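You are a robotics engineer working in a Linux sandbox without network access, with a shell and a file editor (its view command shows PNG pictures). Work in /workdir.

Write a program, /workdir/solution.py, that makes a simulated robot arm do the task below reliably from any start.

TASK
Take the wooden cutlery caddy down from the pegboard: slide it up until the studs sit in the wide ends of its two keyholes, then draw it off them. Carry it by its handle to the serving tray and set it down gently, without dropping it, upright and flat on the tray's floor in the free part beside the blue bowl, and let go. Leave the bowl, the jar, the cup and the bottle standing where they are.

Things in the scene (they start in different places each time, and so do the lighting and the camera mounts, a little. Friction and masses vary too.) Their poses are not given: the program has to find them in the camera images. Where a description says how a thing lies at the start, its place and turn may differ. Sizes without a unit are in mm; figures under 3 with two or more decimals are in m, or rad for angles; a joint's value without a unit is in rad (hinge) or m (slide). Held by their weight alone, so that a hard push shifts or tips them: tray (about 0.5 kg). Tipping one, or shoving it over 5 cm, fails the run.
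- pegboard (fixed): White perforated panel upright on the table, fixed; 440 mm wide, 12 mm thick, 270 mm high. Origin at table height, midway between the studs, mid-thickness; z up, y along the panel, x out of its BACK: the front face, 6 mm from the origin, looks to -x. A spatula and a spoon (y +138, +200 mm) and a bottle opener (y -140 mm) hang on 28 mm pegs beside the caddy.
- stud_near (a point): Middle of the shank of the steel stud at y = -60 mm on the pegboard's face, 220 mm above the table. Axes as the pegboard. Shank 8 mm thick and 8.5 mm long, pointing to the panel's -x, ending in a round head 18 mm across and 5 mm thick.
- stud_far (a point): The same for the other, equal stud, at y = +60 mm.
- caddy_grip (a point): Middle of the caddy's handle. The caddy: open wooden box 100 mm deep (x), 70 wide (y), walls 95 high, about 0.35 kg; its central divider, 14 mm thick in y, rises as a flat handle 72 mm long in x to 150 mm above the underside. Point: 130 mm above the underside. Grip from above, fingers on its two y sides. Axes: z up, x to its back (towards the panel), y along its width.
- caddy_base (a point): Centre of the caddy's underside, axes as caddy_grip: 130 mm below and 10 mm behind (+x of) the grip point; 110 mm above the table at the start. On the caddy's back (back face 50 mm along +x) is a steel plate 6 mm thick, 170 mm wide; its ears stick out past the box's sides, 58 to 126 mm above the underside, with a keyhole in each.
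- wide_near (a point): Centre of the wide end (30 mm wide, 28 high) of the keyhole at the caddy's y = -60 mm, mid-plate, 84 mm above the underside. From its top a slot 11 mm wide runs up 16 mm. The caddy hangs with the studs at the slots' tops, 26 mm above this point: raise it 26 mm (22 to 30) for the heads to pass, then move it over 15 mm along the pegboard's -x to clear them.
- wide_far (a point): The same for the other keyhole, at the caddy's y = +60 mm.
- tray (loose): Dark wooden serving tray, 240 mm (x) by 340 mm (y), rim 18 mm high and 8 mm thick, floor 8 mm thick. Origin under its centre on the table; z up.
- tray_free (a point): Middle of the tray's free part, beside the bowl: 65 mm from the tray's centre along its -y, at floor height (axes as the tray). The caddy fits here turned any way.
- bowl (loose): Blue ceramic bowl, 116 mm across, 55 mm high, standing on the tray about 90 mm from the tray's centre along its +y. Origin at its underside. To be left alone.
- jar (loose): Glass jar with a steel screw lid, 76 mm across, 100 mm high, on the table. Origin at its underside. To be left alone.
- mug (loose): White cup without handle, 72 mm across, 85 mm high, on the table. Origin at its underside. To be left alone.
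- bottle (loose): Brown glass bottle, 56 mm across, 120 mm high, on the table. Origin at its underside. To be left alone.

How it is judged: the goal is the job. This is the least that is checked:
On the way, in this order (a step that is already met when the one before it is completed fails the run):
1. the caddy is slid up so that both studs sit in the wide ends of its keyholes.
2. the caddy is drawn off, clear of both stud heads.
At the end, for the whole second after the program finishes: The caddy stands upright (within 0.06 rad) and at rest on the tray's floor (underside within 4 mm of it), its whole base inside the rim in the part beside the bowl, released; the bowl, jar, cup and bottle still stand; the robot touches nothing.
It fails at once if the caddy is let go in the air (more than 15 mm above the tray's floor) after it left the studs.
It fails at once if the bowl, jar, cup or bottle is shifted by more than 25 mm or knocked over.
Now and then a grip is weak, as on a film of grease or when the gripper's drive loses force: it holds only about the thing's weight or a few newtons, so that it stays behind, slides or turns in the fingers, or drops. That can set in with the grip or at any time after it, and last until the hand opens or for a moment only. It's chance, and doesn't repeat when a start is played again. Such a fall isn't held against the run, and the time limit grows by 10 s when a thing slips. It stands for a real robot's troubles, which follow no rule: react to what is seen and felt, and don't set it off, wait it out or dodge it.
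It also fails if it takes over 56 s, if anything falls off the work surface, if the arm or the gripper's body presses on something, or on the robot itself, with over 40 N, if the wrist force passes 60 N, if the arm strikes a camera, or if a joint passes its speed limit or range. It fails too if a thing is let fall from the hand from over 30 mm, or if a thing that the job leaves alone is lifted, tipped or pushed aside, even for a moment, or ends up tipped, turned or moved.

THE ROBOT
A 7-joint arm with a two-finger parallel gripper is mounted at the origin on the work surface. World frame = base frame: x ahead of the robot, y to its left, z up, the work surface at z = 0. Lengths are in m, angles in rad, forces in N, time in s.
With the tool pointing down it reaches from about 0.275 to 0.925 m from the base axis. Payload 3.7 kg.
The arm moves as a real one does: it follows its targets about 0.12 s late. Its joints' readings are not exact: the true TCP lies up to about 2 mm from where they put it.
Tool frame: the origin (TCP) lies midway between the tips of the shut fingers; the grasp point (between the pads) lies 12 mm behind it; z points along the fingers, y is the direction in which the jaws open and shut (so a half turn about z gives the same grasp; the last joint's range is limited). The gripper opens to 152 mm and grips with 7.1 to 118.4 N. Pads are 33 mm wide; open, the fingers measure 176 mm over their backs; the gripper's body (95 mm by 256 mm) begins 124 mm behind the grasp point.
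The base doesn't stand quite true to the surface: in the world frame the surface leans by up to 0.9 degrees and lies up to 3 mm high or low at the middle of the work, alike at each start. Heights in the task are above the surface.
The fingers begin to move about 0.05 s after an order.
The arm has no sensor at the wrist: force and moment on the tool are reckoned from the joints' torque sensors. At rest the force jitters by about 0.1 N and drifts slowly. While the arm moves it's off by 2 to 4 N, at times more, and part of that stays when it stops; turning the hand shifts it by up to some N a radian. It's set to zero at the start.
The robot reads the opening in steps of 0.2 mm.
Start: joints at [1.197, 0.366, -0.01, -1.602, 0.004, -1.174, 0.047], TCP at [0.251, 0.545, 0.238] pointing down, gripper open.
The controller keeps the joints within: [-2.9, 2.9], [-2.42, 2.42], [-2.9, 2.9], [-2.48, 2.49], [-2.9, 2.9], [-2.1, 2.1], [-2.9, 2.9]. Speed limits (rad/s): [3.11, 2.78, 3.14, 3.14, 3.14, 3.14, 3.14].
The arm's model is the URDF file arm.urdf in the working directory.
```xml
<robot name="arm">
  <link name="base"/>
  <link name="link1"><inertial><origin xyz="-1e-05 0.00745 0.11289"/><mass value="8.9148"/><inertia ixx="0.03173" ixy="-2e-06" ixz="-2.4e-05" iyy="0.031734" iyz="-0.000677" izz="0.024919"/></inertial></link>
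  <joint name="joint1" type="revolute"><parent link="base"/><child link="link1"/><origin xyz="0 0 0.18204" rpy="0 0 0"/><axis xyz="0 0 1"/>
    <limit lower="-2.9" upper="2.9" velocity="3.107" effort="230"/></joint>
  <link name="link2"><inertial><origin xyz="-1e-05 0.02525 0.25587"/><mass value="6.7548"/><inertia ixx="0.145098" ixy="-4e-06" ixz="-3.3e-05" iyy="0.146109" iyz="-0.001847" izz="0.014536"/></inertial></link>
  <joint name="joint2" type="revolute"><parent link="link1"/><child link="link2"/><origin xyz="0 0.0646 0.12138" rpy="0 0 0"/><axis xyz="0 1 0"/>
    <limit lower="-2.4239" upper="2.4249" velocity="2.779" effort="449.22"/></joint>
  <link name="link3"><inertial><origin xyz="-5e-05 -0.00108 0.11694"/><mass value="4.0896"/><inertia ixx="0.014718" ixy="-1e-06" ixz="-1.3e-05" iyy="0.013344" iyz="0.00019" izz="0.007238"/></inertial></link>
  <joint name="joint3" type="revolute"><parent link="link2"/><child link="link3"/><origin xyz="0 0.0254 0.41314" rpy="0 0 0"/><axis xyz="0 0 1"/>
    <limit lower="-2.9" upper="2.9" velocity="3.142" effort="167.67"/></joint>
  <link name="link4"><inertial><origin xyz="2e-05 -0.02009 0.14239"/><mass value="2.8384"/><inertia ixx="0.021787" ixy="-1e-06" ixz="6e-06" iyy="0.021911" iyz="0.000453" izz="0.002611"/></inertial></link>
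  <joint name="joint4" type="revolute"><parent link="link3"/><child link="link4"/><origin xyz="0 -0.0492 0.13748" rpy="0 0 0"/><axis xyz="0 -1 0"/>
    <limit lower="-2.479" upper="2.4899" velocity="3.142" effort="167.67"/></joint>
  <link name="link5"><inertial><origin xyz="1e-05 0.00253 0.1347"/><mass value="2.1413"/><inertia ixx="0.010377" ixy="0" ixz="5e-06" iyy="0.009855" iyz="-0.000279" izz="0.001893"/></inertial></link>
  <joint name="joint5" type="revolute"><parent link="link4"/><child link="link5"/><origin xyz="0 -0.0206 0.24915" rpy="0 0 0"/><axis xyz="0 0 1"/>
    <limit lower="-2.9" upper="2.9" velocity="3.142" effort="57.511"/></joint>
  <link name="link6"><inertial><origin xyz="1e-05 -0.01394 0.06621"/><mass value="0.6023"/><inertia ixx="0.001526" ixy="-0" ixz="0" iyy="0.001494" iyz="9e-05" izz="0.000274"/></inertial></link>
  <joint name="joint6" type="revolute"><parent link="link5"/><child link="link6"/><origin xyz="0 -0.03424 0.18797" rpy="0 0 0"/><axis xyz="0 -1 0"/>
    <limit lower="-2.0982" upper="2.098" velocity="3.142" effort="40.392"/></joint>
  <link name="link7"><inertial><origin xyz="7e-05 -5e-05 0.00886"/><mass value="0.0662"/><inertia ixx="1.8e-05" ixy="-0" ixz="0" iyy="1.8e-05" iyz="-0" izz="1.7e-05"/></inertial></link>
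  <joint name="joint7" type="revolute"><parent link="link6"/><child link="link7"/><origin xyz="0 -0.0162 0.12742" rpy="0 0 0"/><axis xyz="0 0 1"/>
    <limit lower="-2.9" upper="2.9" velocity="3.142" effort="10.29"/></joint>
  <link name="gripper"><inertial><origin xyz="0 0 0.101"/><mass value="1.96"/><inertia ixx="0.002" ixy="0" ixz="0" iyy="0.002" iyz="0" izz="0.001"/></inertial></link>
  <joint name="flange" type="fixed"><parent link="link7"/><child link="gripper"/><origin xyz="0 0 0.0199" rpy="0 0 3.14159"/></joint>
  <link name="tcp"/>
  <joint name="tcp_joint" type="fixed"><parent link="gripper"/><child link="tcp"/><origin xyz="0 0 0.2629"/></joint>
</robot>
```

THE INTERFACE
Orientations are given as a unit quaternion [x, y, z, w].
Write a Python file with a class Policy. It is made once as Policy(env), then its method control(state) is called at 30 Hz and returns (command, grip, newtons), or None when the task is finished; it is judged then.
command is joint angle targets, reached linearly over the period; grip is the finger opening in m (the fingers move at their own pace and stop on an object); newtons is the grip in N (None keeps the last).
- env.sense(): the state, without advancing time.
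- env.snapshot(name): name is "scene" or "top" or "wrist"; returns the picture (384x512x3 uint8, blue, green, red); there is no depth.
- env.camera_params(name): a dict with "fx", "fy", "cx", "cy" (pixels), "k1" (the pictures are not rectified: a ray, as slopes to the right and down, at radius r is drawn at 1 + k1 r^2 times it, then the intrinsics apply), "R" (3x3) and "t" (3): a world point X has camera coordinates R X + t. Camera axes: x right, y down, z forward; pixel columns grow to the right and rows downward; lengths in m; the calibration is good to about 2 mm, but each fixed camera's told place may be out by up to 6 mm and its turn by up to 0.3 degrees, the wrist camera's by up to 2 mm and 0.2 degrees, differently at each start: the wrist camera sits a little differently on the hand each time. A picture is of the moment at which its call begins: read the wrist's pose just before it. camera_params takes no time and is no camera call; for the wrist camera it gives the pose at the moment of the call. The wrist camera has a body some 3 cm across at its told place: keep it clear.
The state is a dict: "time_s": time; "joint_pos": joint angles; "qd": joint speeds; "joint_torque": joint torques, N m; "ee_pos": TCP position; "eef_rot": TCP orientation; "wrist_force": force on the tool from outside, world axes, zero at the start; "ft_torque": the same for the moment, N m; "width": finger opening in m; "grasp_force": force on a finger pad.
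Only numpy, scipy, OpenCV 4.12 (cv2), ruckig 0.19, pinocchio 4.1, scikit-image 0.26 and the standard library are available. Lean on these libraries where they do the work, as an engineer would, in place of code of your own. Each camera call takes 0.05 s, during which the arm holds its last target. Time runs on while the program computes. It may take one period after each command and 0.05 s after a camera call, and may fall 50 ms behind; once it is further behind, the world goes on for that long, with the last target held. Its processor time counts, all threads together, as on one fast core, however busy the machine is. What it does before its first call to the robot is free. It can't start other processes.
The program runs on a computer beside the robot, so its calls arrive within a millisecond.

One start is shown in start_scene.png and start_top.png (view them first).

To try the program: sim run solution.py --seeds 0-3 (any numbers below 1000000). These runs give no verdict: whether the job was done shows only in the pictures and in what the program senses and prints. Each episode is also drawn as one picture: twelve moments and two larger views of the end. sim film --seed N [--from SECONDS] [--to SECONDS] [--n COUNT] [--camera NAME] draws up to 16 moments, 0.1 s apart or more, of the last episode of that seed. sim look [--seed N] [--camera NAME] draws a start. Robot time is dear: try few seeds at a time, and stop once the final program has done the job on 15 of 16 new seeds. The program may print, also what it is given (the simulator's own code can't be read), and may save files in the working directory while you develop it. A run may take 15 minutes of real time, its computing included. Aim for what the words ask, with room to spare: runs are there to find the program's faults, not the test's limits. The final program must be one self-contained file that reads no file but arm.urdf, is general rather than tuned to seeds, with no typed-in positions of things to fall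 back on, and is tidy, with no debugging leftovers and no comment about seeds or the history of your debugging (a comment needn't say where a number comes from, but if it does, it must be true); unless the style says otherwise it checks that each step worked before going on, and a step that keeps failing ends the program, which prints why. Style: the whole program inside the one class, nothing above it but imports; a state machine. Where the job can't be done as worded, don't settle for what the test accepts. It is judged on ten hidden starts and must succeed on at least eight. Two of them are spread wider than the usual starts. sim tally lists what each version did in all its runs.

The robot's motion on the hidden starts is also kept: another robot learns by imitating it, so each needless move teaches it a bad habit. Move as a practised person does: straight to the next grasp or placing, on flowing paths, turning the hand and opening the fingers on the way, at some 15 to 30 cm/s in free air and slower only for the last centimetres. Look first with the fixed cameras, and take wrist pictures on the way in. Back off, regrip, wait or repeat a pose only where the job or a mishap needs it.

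View /workdir/start_scene.png

View /workdir/start_top.png

```bash
cd /workdir; ls -la; sim --help; cat arm.urdf | head -5; nproc; python -V
```

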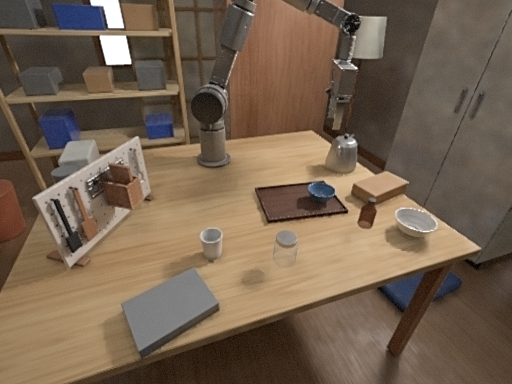

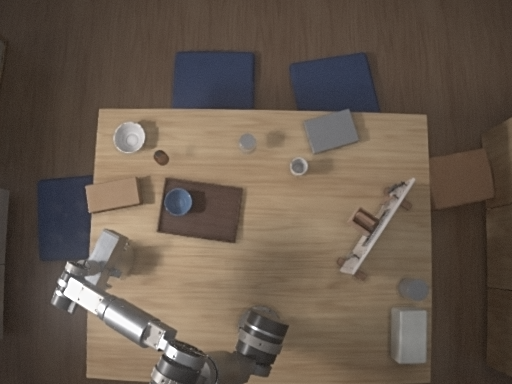

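```text
total 540
drwxr-xr-x  3 agent agent   4096 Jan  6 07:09 .
drwxr-xr-x 23 root  root    4096 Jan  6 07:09 ..
-rw-r--r--  1 agent agent   3485 Jan  1  1970 arm.urdf
drwxr-xr-x  2 agent agent   4096 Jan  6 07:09 pics
-rw-r--r--  1 agent agent 286120 Jan  1  1970 start_scene.png
-rw-r--r--  1 agent agent 247289 Jan  1  1970 start_top.png
usage: sim [-h] {run,look,film,tally} ...

positional arguments:
  {run,look,film,tally}

options:
  -h, --help            show this help message and exit
<robot name="arm">
  <link name="base"/>
  <link name="link1"><inertial><origin xyz="-1e-05 0.00745 0.11289"/><mass value="8.9148"/><inertia ixx="0.03173" ixy="-2e-06" ixz="-2.4e-05" iyy="0.031734" iyz="-0.000677" izz="0.024919"/></inertial></link>
  <joint name="joint1" type="revolute"><parent link="base"/><child link="link1"/><origin xyz="0 0 0.18204" rpy="0 0 0"/><axis xyz="0 0 1"/>
    <limit lower="-2.9" upper="2.9" velocity="3.107" effort="230"/></joint>
4
Python 3.13.15
```

```bash
cd /workdir; for c in run look film tally; do sim $c --help; done; ls pics; sim look --seed 1; sim look --seed 1 --camera wrist; ls pics
```

```text
usage: sim run [-h] [--seeds SEEDS] [--film] program

positional arguments:
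  program

options:
  -h, --help     show this help message and exit
  --seeds SEEDS
  --film
usage: sim look [-h] [--seed SEED] [--camera CAMERA]

options:
  -h, --help       show this help message and exit
  --seed SEED
  --camera CAMERA
usage: sim film [-h] [--seed SEED] [--from START] [--to STOP] [--n N]
                [--camera CAMERA]

options:
  -h, --help       show this help message and exit
  --seed SEED
  --from START
  --to STOP
  --n N
  --camera CAMERA
usage: sim tally [-h] [program]

positional arguments:
  program

options:
  -h, --help  show this help message and exit
picture: /workdir/pics/look_1.png
picture: /workdir/pics/look_2.png
look_1.png
look_2.png
```

View /workdir/pics/look_1.png

View /workdir/pics/look_2.png

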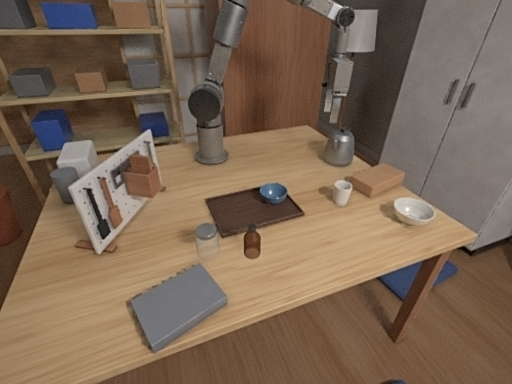

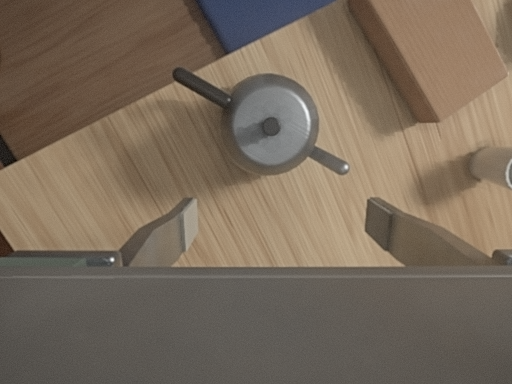

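```bash
cd /workdir; mkdir -p dev data; cat > dev/grab.py <<'E'
import pickle, os, numpy as np
class Policy:
    def __init__(self, env):
        self.env=env
    def control(self, s):
        d={'state':s}
        for n in ('scene','top','wrist'):
            d[n]=(self.env.camera_params(n), self.env.snapshot(n))
        k=len([f for f in os.listdir('/workdir/data') if f.startswith('start')])
        pickle.dump(d,open(f'/workdir/data/start{k}.pkl','wb'))
        if k==0:
            print(s)
            for n in ('scene','top','wrist'): print(n,d[n][0])
        return None
E
sim run dev/grab.py --seeds 0-0; ls data pics
```

```text
seed 0: ran (1.45 s)
  peaks (forces smoothed over 0.04 s; joint_speed as a share of its limit): {'wrist_N': 0.03, 'joint_speed': 0.0}
  printed:
    {'time_s': 0.0, 'joint_pos': array([ 1.19677644,  0.36685375, -0.00998406, -1.60256958,  0.00402942,
           -1.17373281,  0.04682582]), 'qd': array([-0.00092506, -0.00026452, -0.00064051,  0.00067385,  0.00036117,
            0.00100801,  0.00033628]), 'joint_torque': array([ 3.40858498e-01, -5.00227837e+01, -2.28684483e+00,  2.12511547e+01,
           -1.13629610e+00, -2.17216673e-02,  8.15806868e-03]), 'ee_pos': array([0.25081182, 0.54449802, 0.23776398]), 'eef_rot': array([ 8.42152371e-01,  5.39239078e-01, -6.68280878e-04,  3.92246486e-04]), 'wrist_force': array([0., 0., 0.]), 'ft_torque': array([-0.00395891, -0.00256077, -0.00595482]), 'grasp_force': 0.0, 'width': 0.152442}
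    scene {'fx': 274.2081997013036, 'fy': 274.2081997013036, 'cx': 254.39130545579576, 'cy': 187.16667074935455, 'k1': 0.018789431802250584, 'R': array([[ 0.33741443,  0.94131782,  0.00850063],
           [ 0.54852081, -0.18926192, -0.8144353 ],
           [-0.76503361,  0.27946499, -0.58019211]]), 't': array([-0.21082164, -0.19375648,  1.5183443 ])}
    top {'fx': 466.9575103903381, 'fy': 466.9575103903381, 'cx': 259.03043263216364, 'cy': 188.99652784678221, 'k1': -0.17795603390946643, 'R': array([[-7.31962893e-03, -9.99972712e-01, -9.99408389e-04],
           [-9.88311763e-01,  7.38645405e-03, -1.52267199e-01],
           [ 1.52270426e-01, -1.26812330e-04, -9.88338860e-01]]), 't': array([0.00564755, 0.60602306, 1.93304401])}
    wrist {'fx': 279.7215019275737, 'fy': 279.7215019275737, 'cx': 258.42873135475094, 'cy': 187.38158470298578, 'k1': -0.0118005830650465, 'R': array([[ 9.07860905e-01, -4.19271457e-01, -1.47597236e-04],
           [-4.09102396e-01, -8.85918487e-01,  2.18594748e-01],
           [-9.17812975e-02, -1.98393243e-01, -9.75815718e-01]]), 't': array([0.02336141, 0.5568623 , 0.61650782])}
1 run
data:
start0.pkl

pics:
look_1.png
look_2.png
```

```bash
cd /workdir; sim run dev/grab.py --seeds 1-15 | grep -c ran; cat > dev/mont.py <<'E'
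import pickle,cv2,numpy as np
for cam in ('top','scene'):
  for b in range(2):
    ims=[pickle.load(open(f'data/start{k}.pkl','rb'))[cam][1] for k in range(b*8,b*8+8)]
    if cam=='top': ims=[cv2.resize(i[80:384,60:460],None,fx=1.25,fy=1.25) for i in ims]
    cv2.imwrite(f'pics/m_{cam}{b}.png',np.vstack([np.hstack(ims[:4]),np.hstack(ims[4:])]))
for k in range(16):
    d=pickle.load(open(f'data/start{k}.pkl','rb'))
    print(k,*[ (np.round(-d[c][0]['R'].T@d[c][0]['t'],3), round(d[c][0]['fx']), round(d[c][0]['k1'],3)) for c in ('scene','top','wrist')], d['state']['ee_pos'].round(3))
E
python dev/mont.py
```

```text
15
0 (array([ 1.339, -0.263,  0.725]), 274, 0.019) (array([3.050e-01, 1.000e-03, 2.003e+00]), 467, -0.178) (array([0.263, 0.625, 0.48 ]), 280, -0.012) [0.251 0.544 0.238]
1 (array([ 1.342, -0.284,  0.687]), 274, 0.019) (array([0.287, 0.012, 2.024]), 467, -0.178) (array([0.263, 0.625, 0.48 ]), 280, -0.012) [0.251 0.545 0.238]
2 (array([ 1.358, -0.256,  0.711]), 274, 0.019) (array([0.298, 0.029, 2.029]), 467, -0.178) (array([0.263, 0.625, 0.48 ]), 280, -0.012) [0.251 0.545 0.238]
3 (array([ 1.358, -0.272,  0.712]), 274, 0.019) (array([0.311, 0.012, 2.03 ]), 467, -0.178) (array([0.263, 0.625, 0.48 ]), 280, -0.012) [0.251 0.545 0.238]
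4 (array([ 1.355, -0.247,  0.712]), 274, 0.019) (array([ 2.880e-01, -1.000e-03,  2.027e+00]), 467, -0.178) (array([0.263, 0.625, 0.48 ]), 280, -0.012) [0.251 0.545 0.238]
5 (array([ 1.345, -0.275,  0.711]), 274, 0.019) (array([0.297, 0.024, 2.015]), 467, -0.178) (array([0.263, 0.625, 0.48 ]), 280, -0.012) [0.251 0.544 0.238]
6 (array([ 1.341, -0.268,  0.717]), 274, 0.019) (array([ 3.240e-01, -2.000e-03,  2.017e+00]), 467, -0.178) (array([0.263, 0.625, 0.48 ]), 280, -0.012) [0.251 0.545 0.238]
7 (array([ 1.334, -0.28 ,  0.686]), 274, 0.019) (array([0.284, 0.003, 2.008]), 467, -0.178) (array([0.263, 0.625, 0.48 ]), 280, -0.012) [0.251 0.544 0.238]
8 (array([ 1.373, -0.263,  0.686]), 274, 0.019) (array([0.319, 0.02 , 2.02 ]), 467, -0.178) (array([0.263, 0.625, 0.48 ]), 280, -0.012) [0.251 0.545 0.238]
9 (array([ 1.347, -0.255,  0.698]), 274, 0.019) (array([0.297, 0.011, 2.028]), 467, -0.178) (array([0.263, 0.625, 0.48 ]), 280, -0.012) [0.251 0.545 0.238]
10 (array([ 1.342, -0.258,  0.709]), 274, 0.019) (array([3.240e-01, 2.000e-03, 2.034e+00]), 467, -0.178) (array([0.263, 0.625, 0.48 ]), 280, -0.012) [0.251 0.545 0.238]
11 (array([ 1.334, -0.246,  0.71 ]), 274, 0.019) (array([0.294, 0.004, 2.034]), 467, -0.178) (array([0.263, 0.625, 0.48 ]), 280, -0.012) [0.251 0.544 0.238]
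12 (array([ 1.346, -0.257,  0.721]), 274, 0.019) (array([0.307, 0.019, 2.017]), 467, -0.178) (array([0.263, 0.625, 0.48 ]), 280, -0.012) [0.251 0.545 0.238]
13 (array([ 1.363, -0.261,  0.714]), 274, 0.019) (array([0.321, 0.009, 2.031]), 467, -0.178) (array([0.263, 0.625, 0.48 ]), 280, -0.012) [0.251 0.545 0.238]
14 (array([ 1.358, -0.273,  0.704]), 274, 0.019) (array([0.318, 0.012, 2.021]), 467, -0.178) (array([0.263, 0.625, 0.48 ]), 280, -0.012) [0.251 0.544 0.238]
15 (array([ 1.341, -0.287,  0.696]), 274, 0.019) (array([0.294, 0.016, 2.029]), 467, -0.178) (array([0.263, 0.625, 0.48 ]), 280, -0.012) [0.251 0.545 0.238]
```

View /workdir/pics/m_top0.png

View /workdir/pics/m_top1.png

View /workdir/pics/m_scene0.png

View /workdir/pics/m_scene1.png

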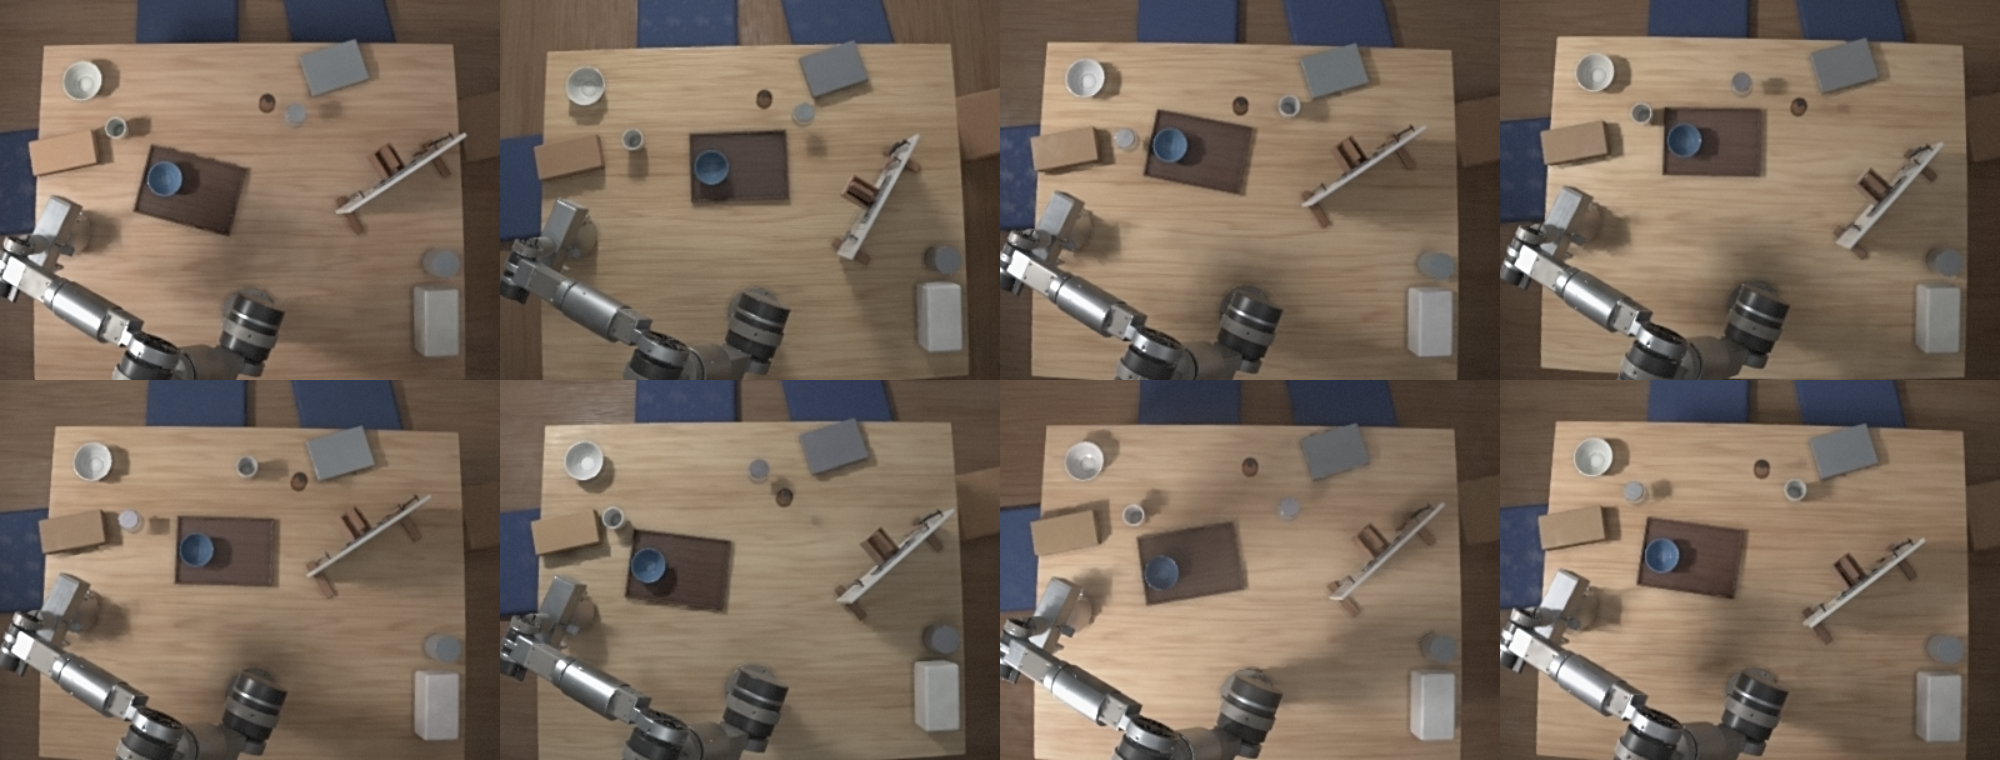

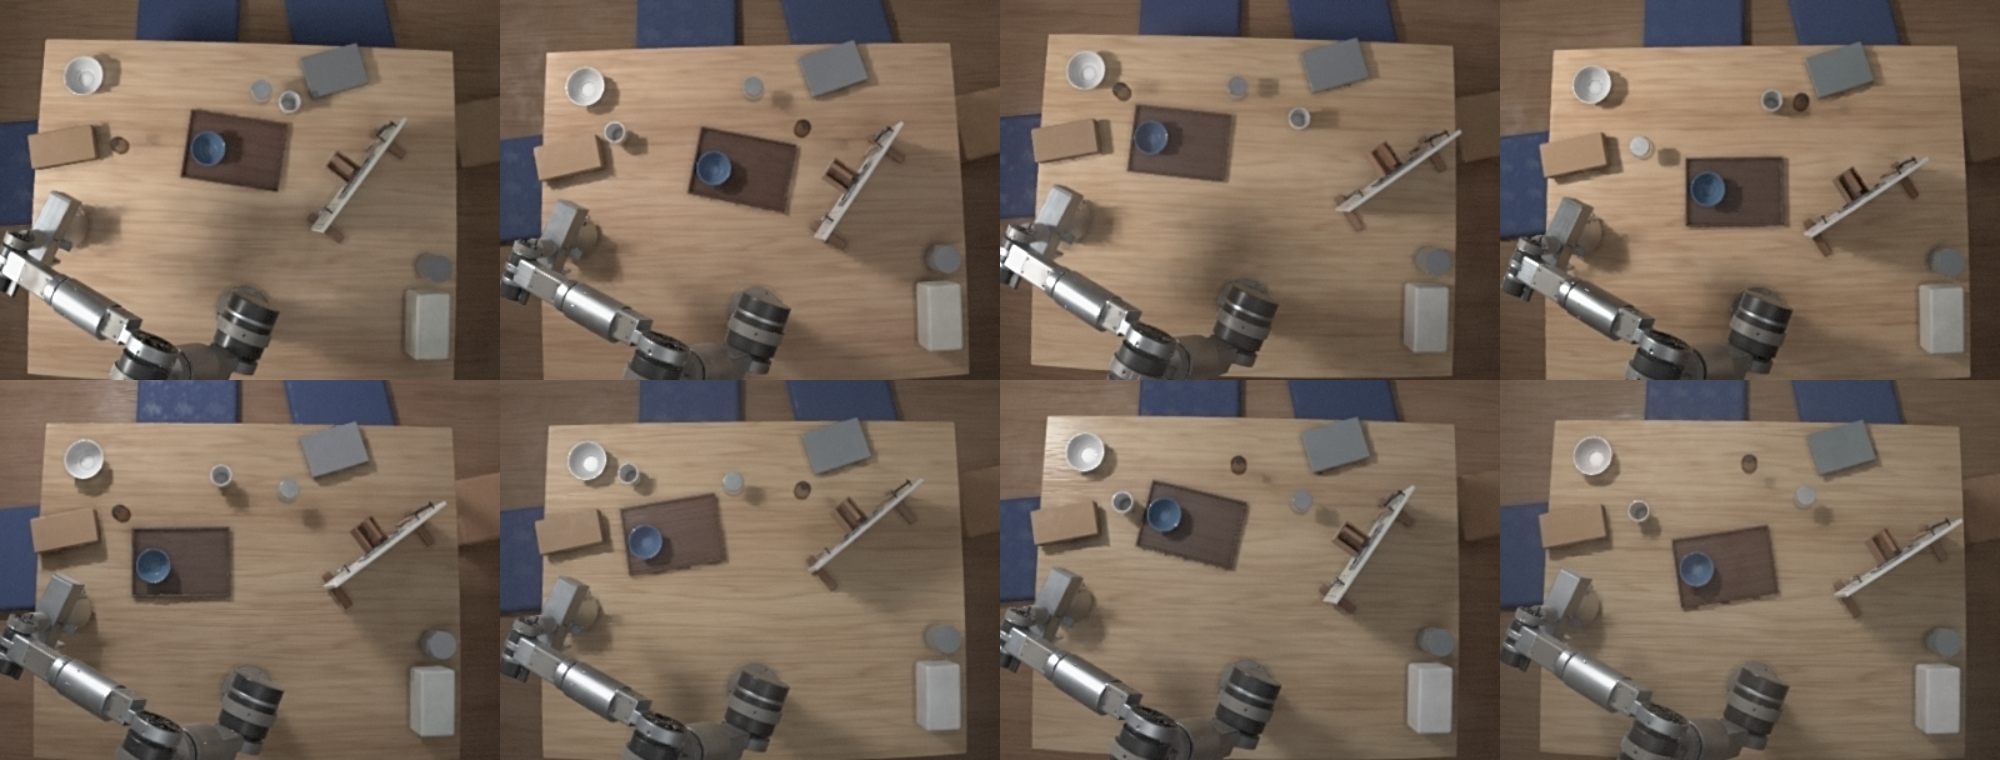

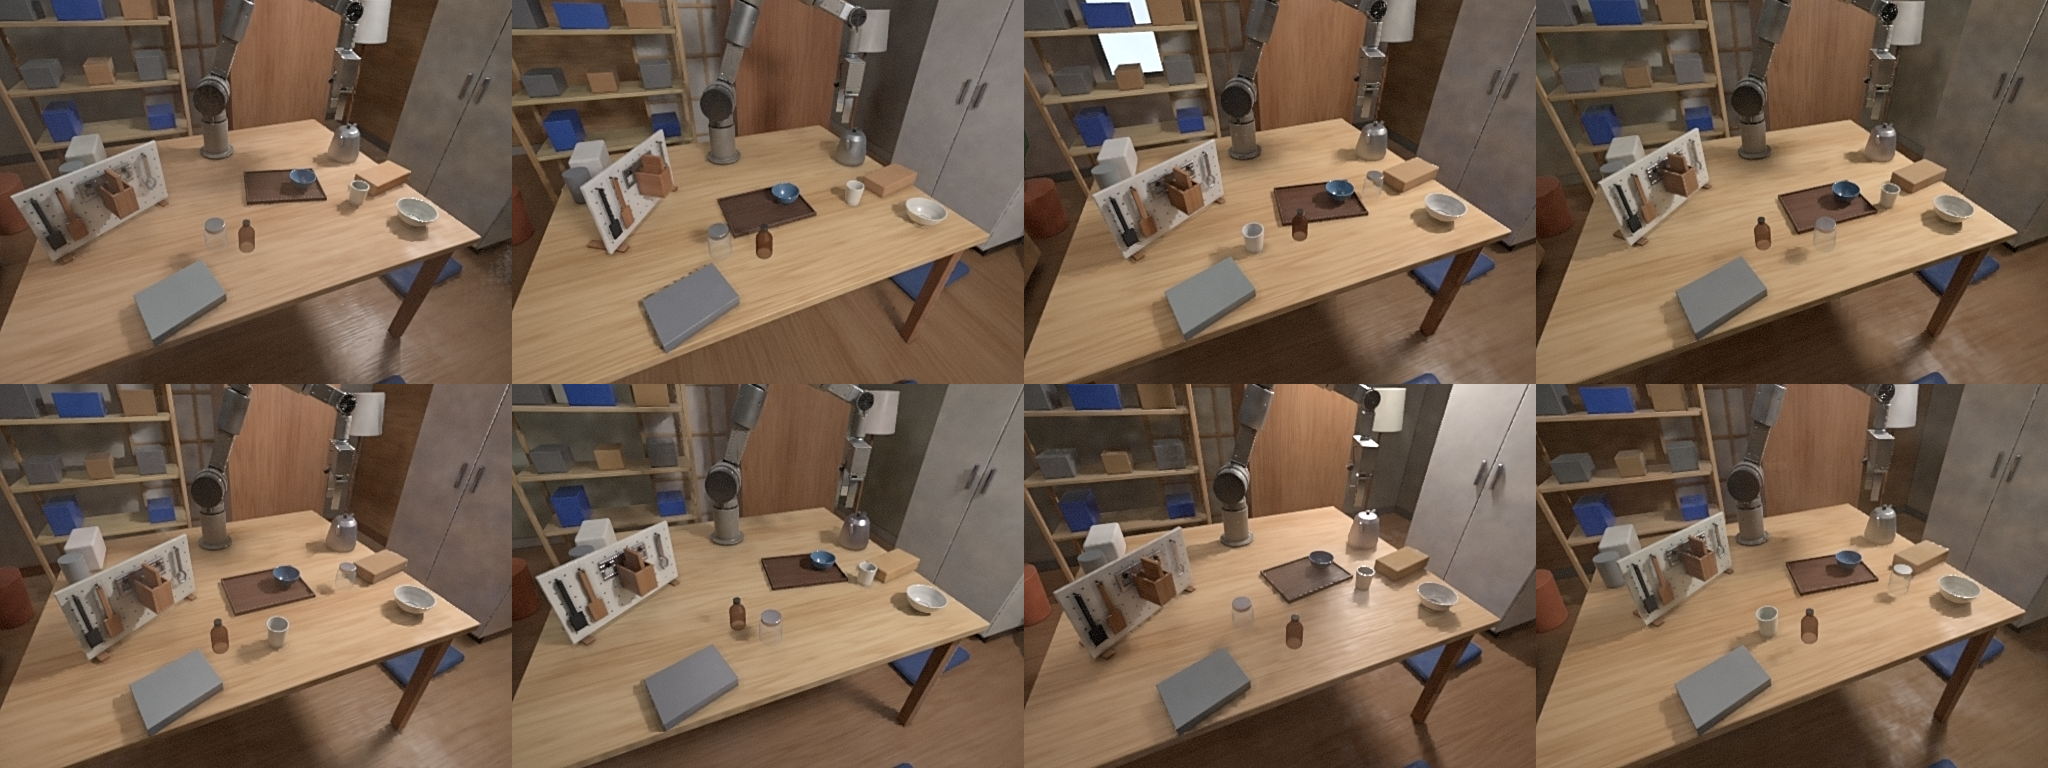

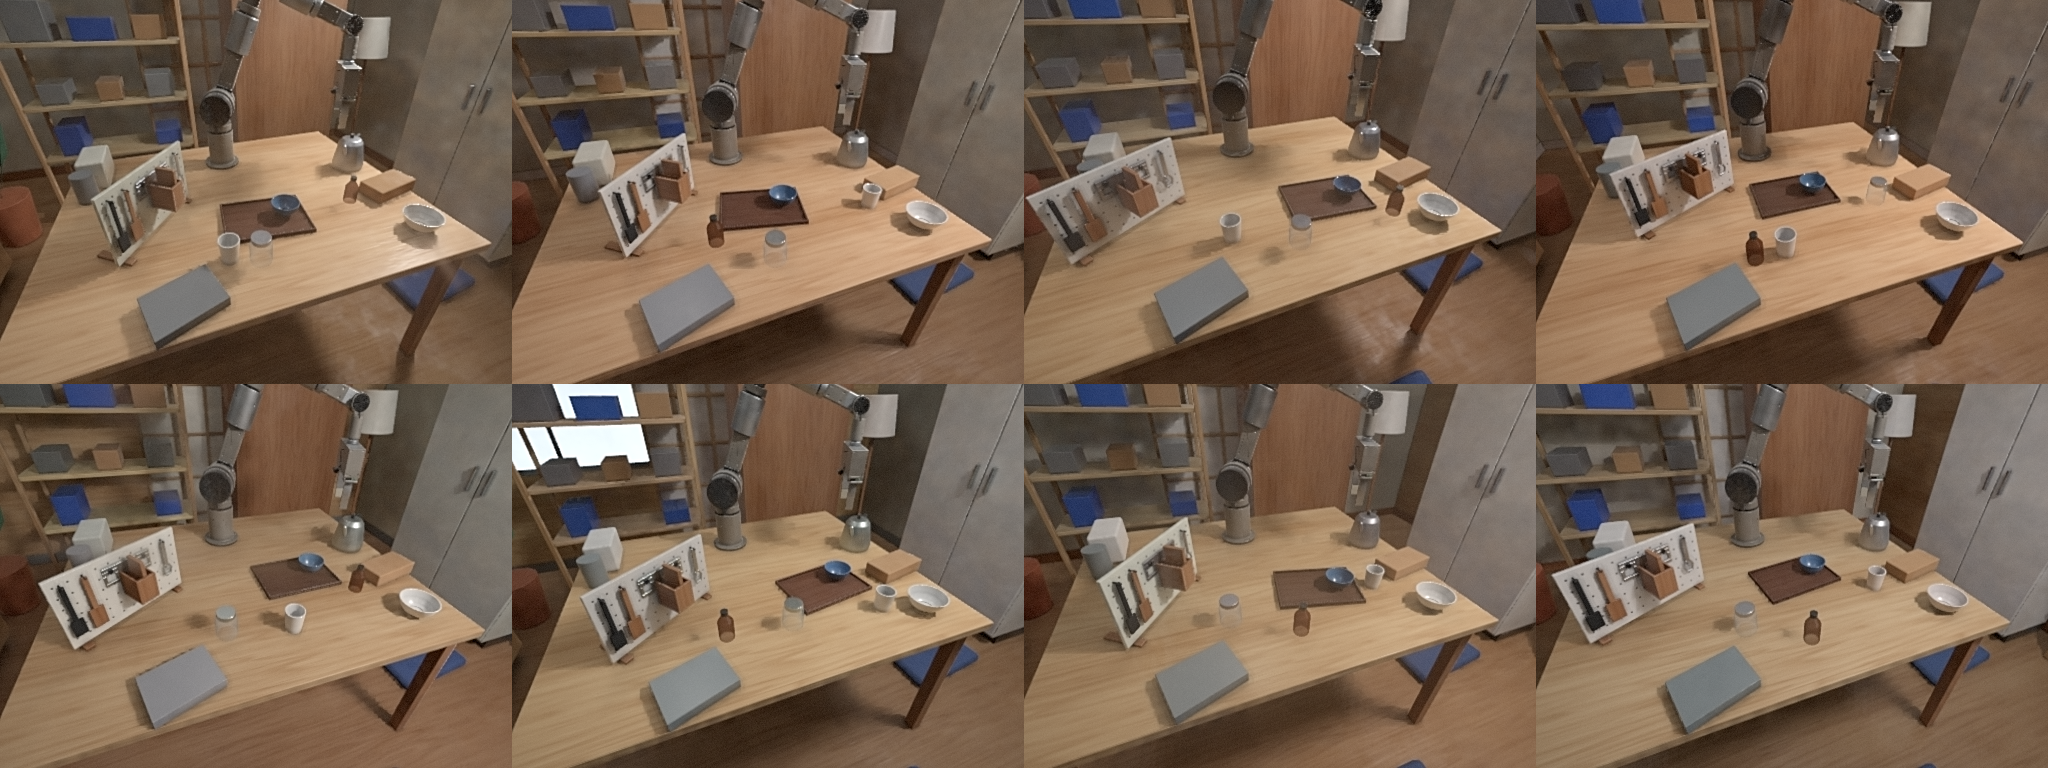

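```bash
cd /workdir; cat > dev/z.py <<'E'
import pickle,cv2,numpy as np
rows=[]
for k in (0,1,6):
    d=pickle.load(open(f'data/start{k}.pkl','rb'))
    a=cv2.resize(d['top'][1][160:300,310:450],None,fx=4,fy=4,interpolation=cv2.INTER_CUBIC)
    b=cv2.resize(d['scene'][1][130:270,0:190],None,fx=4,fy=4,interpolation=cv2.INTER_CUBIC)
    rows.append(np.hstack([a,b]))
cv2.imwrite('pics/z.png',np.vstack(rows))
E
python dev/z.py
```

View /workdir/pics/z.png

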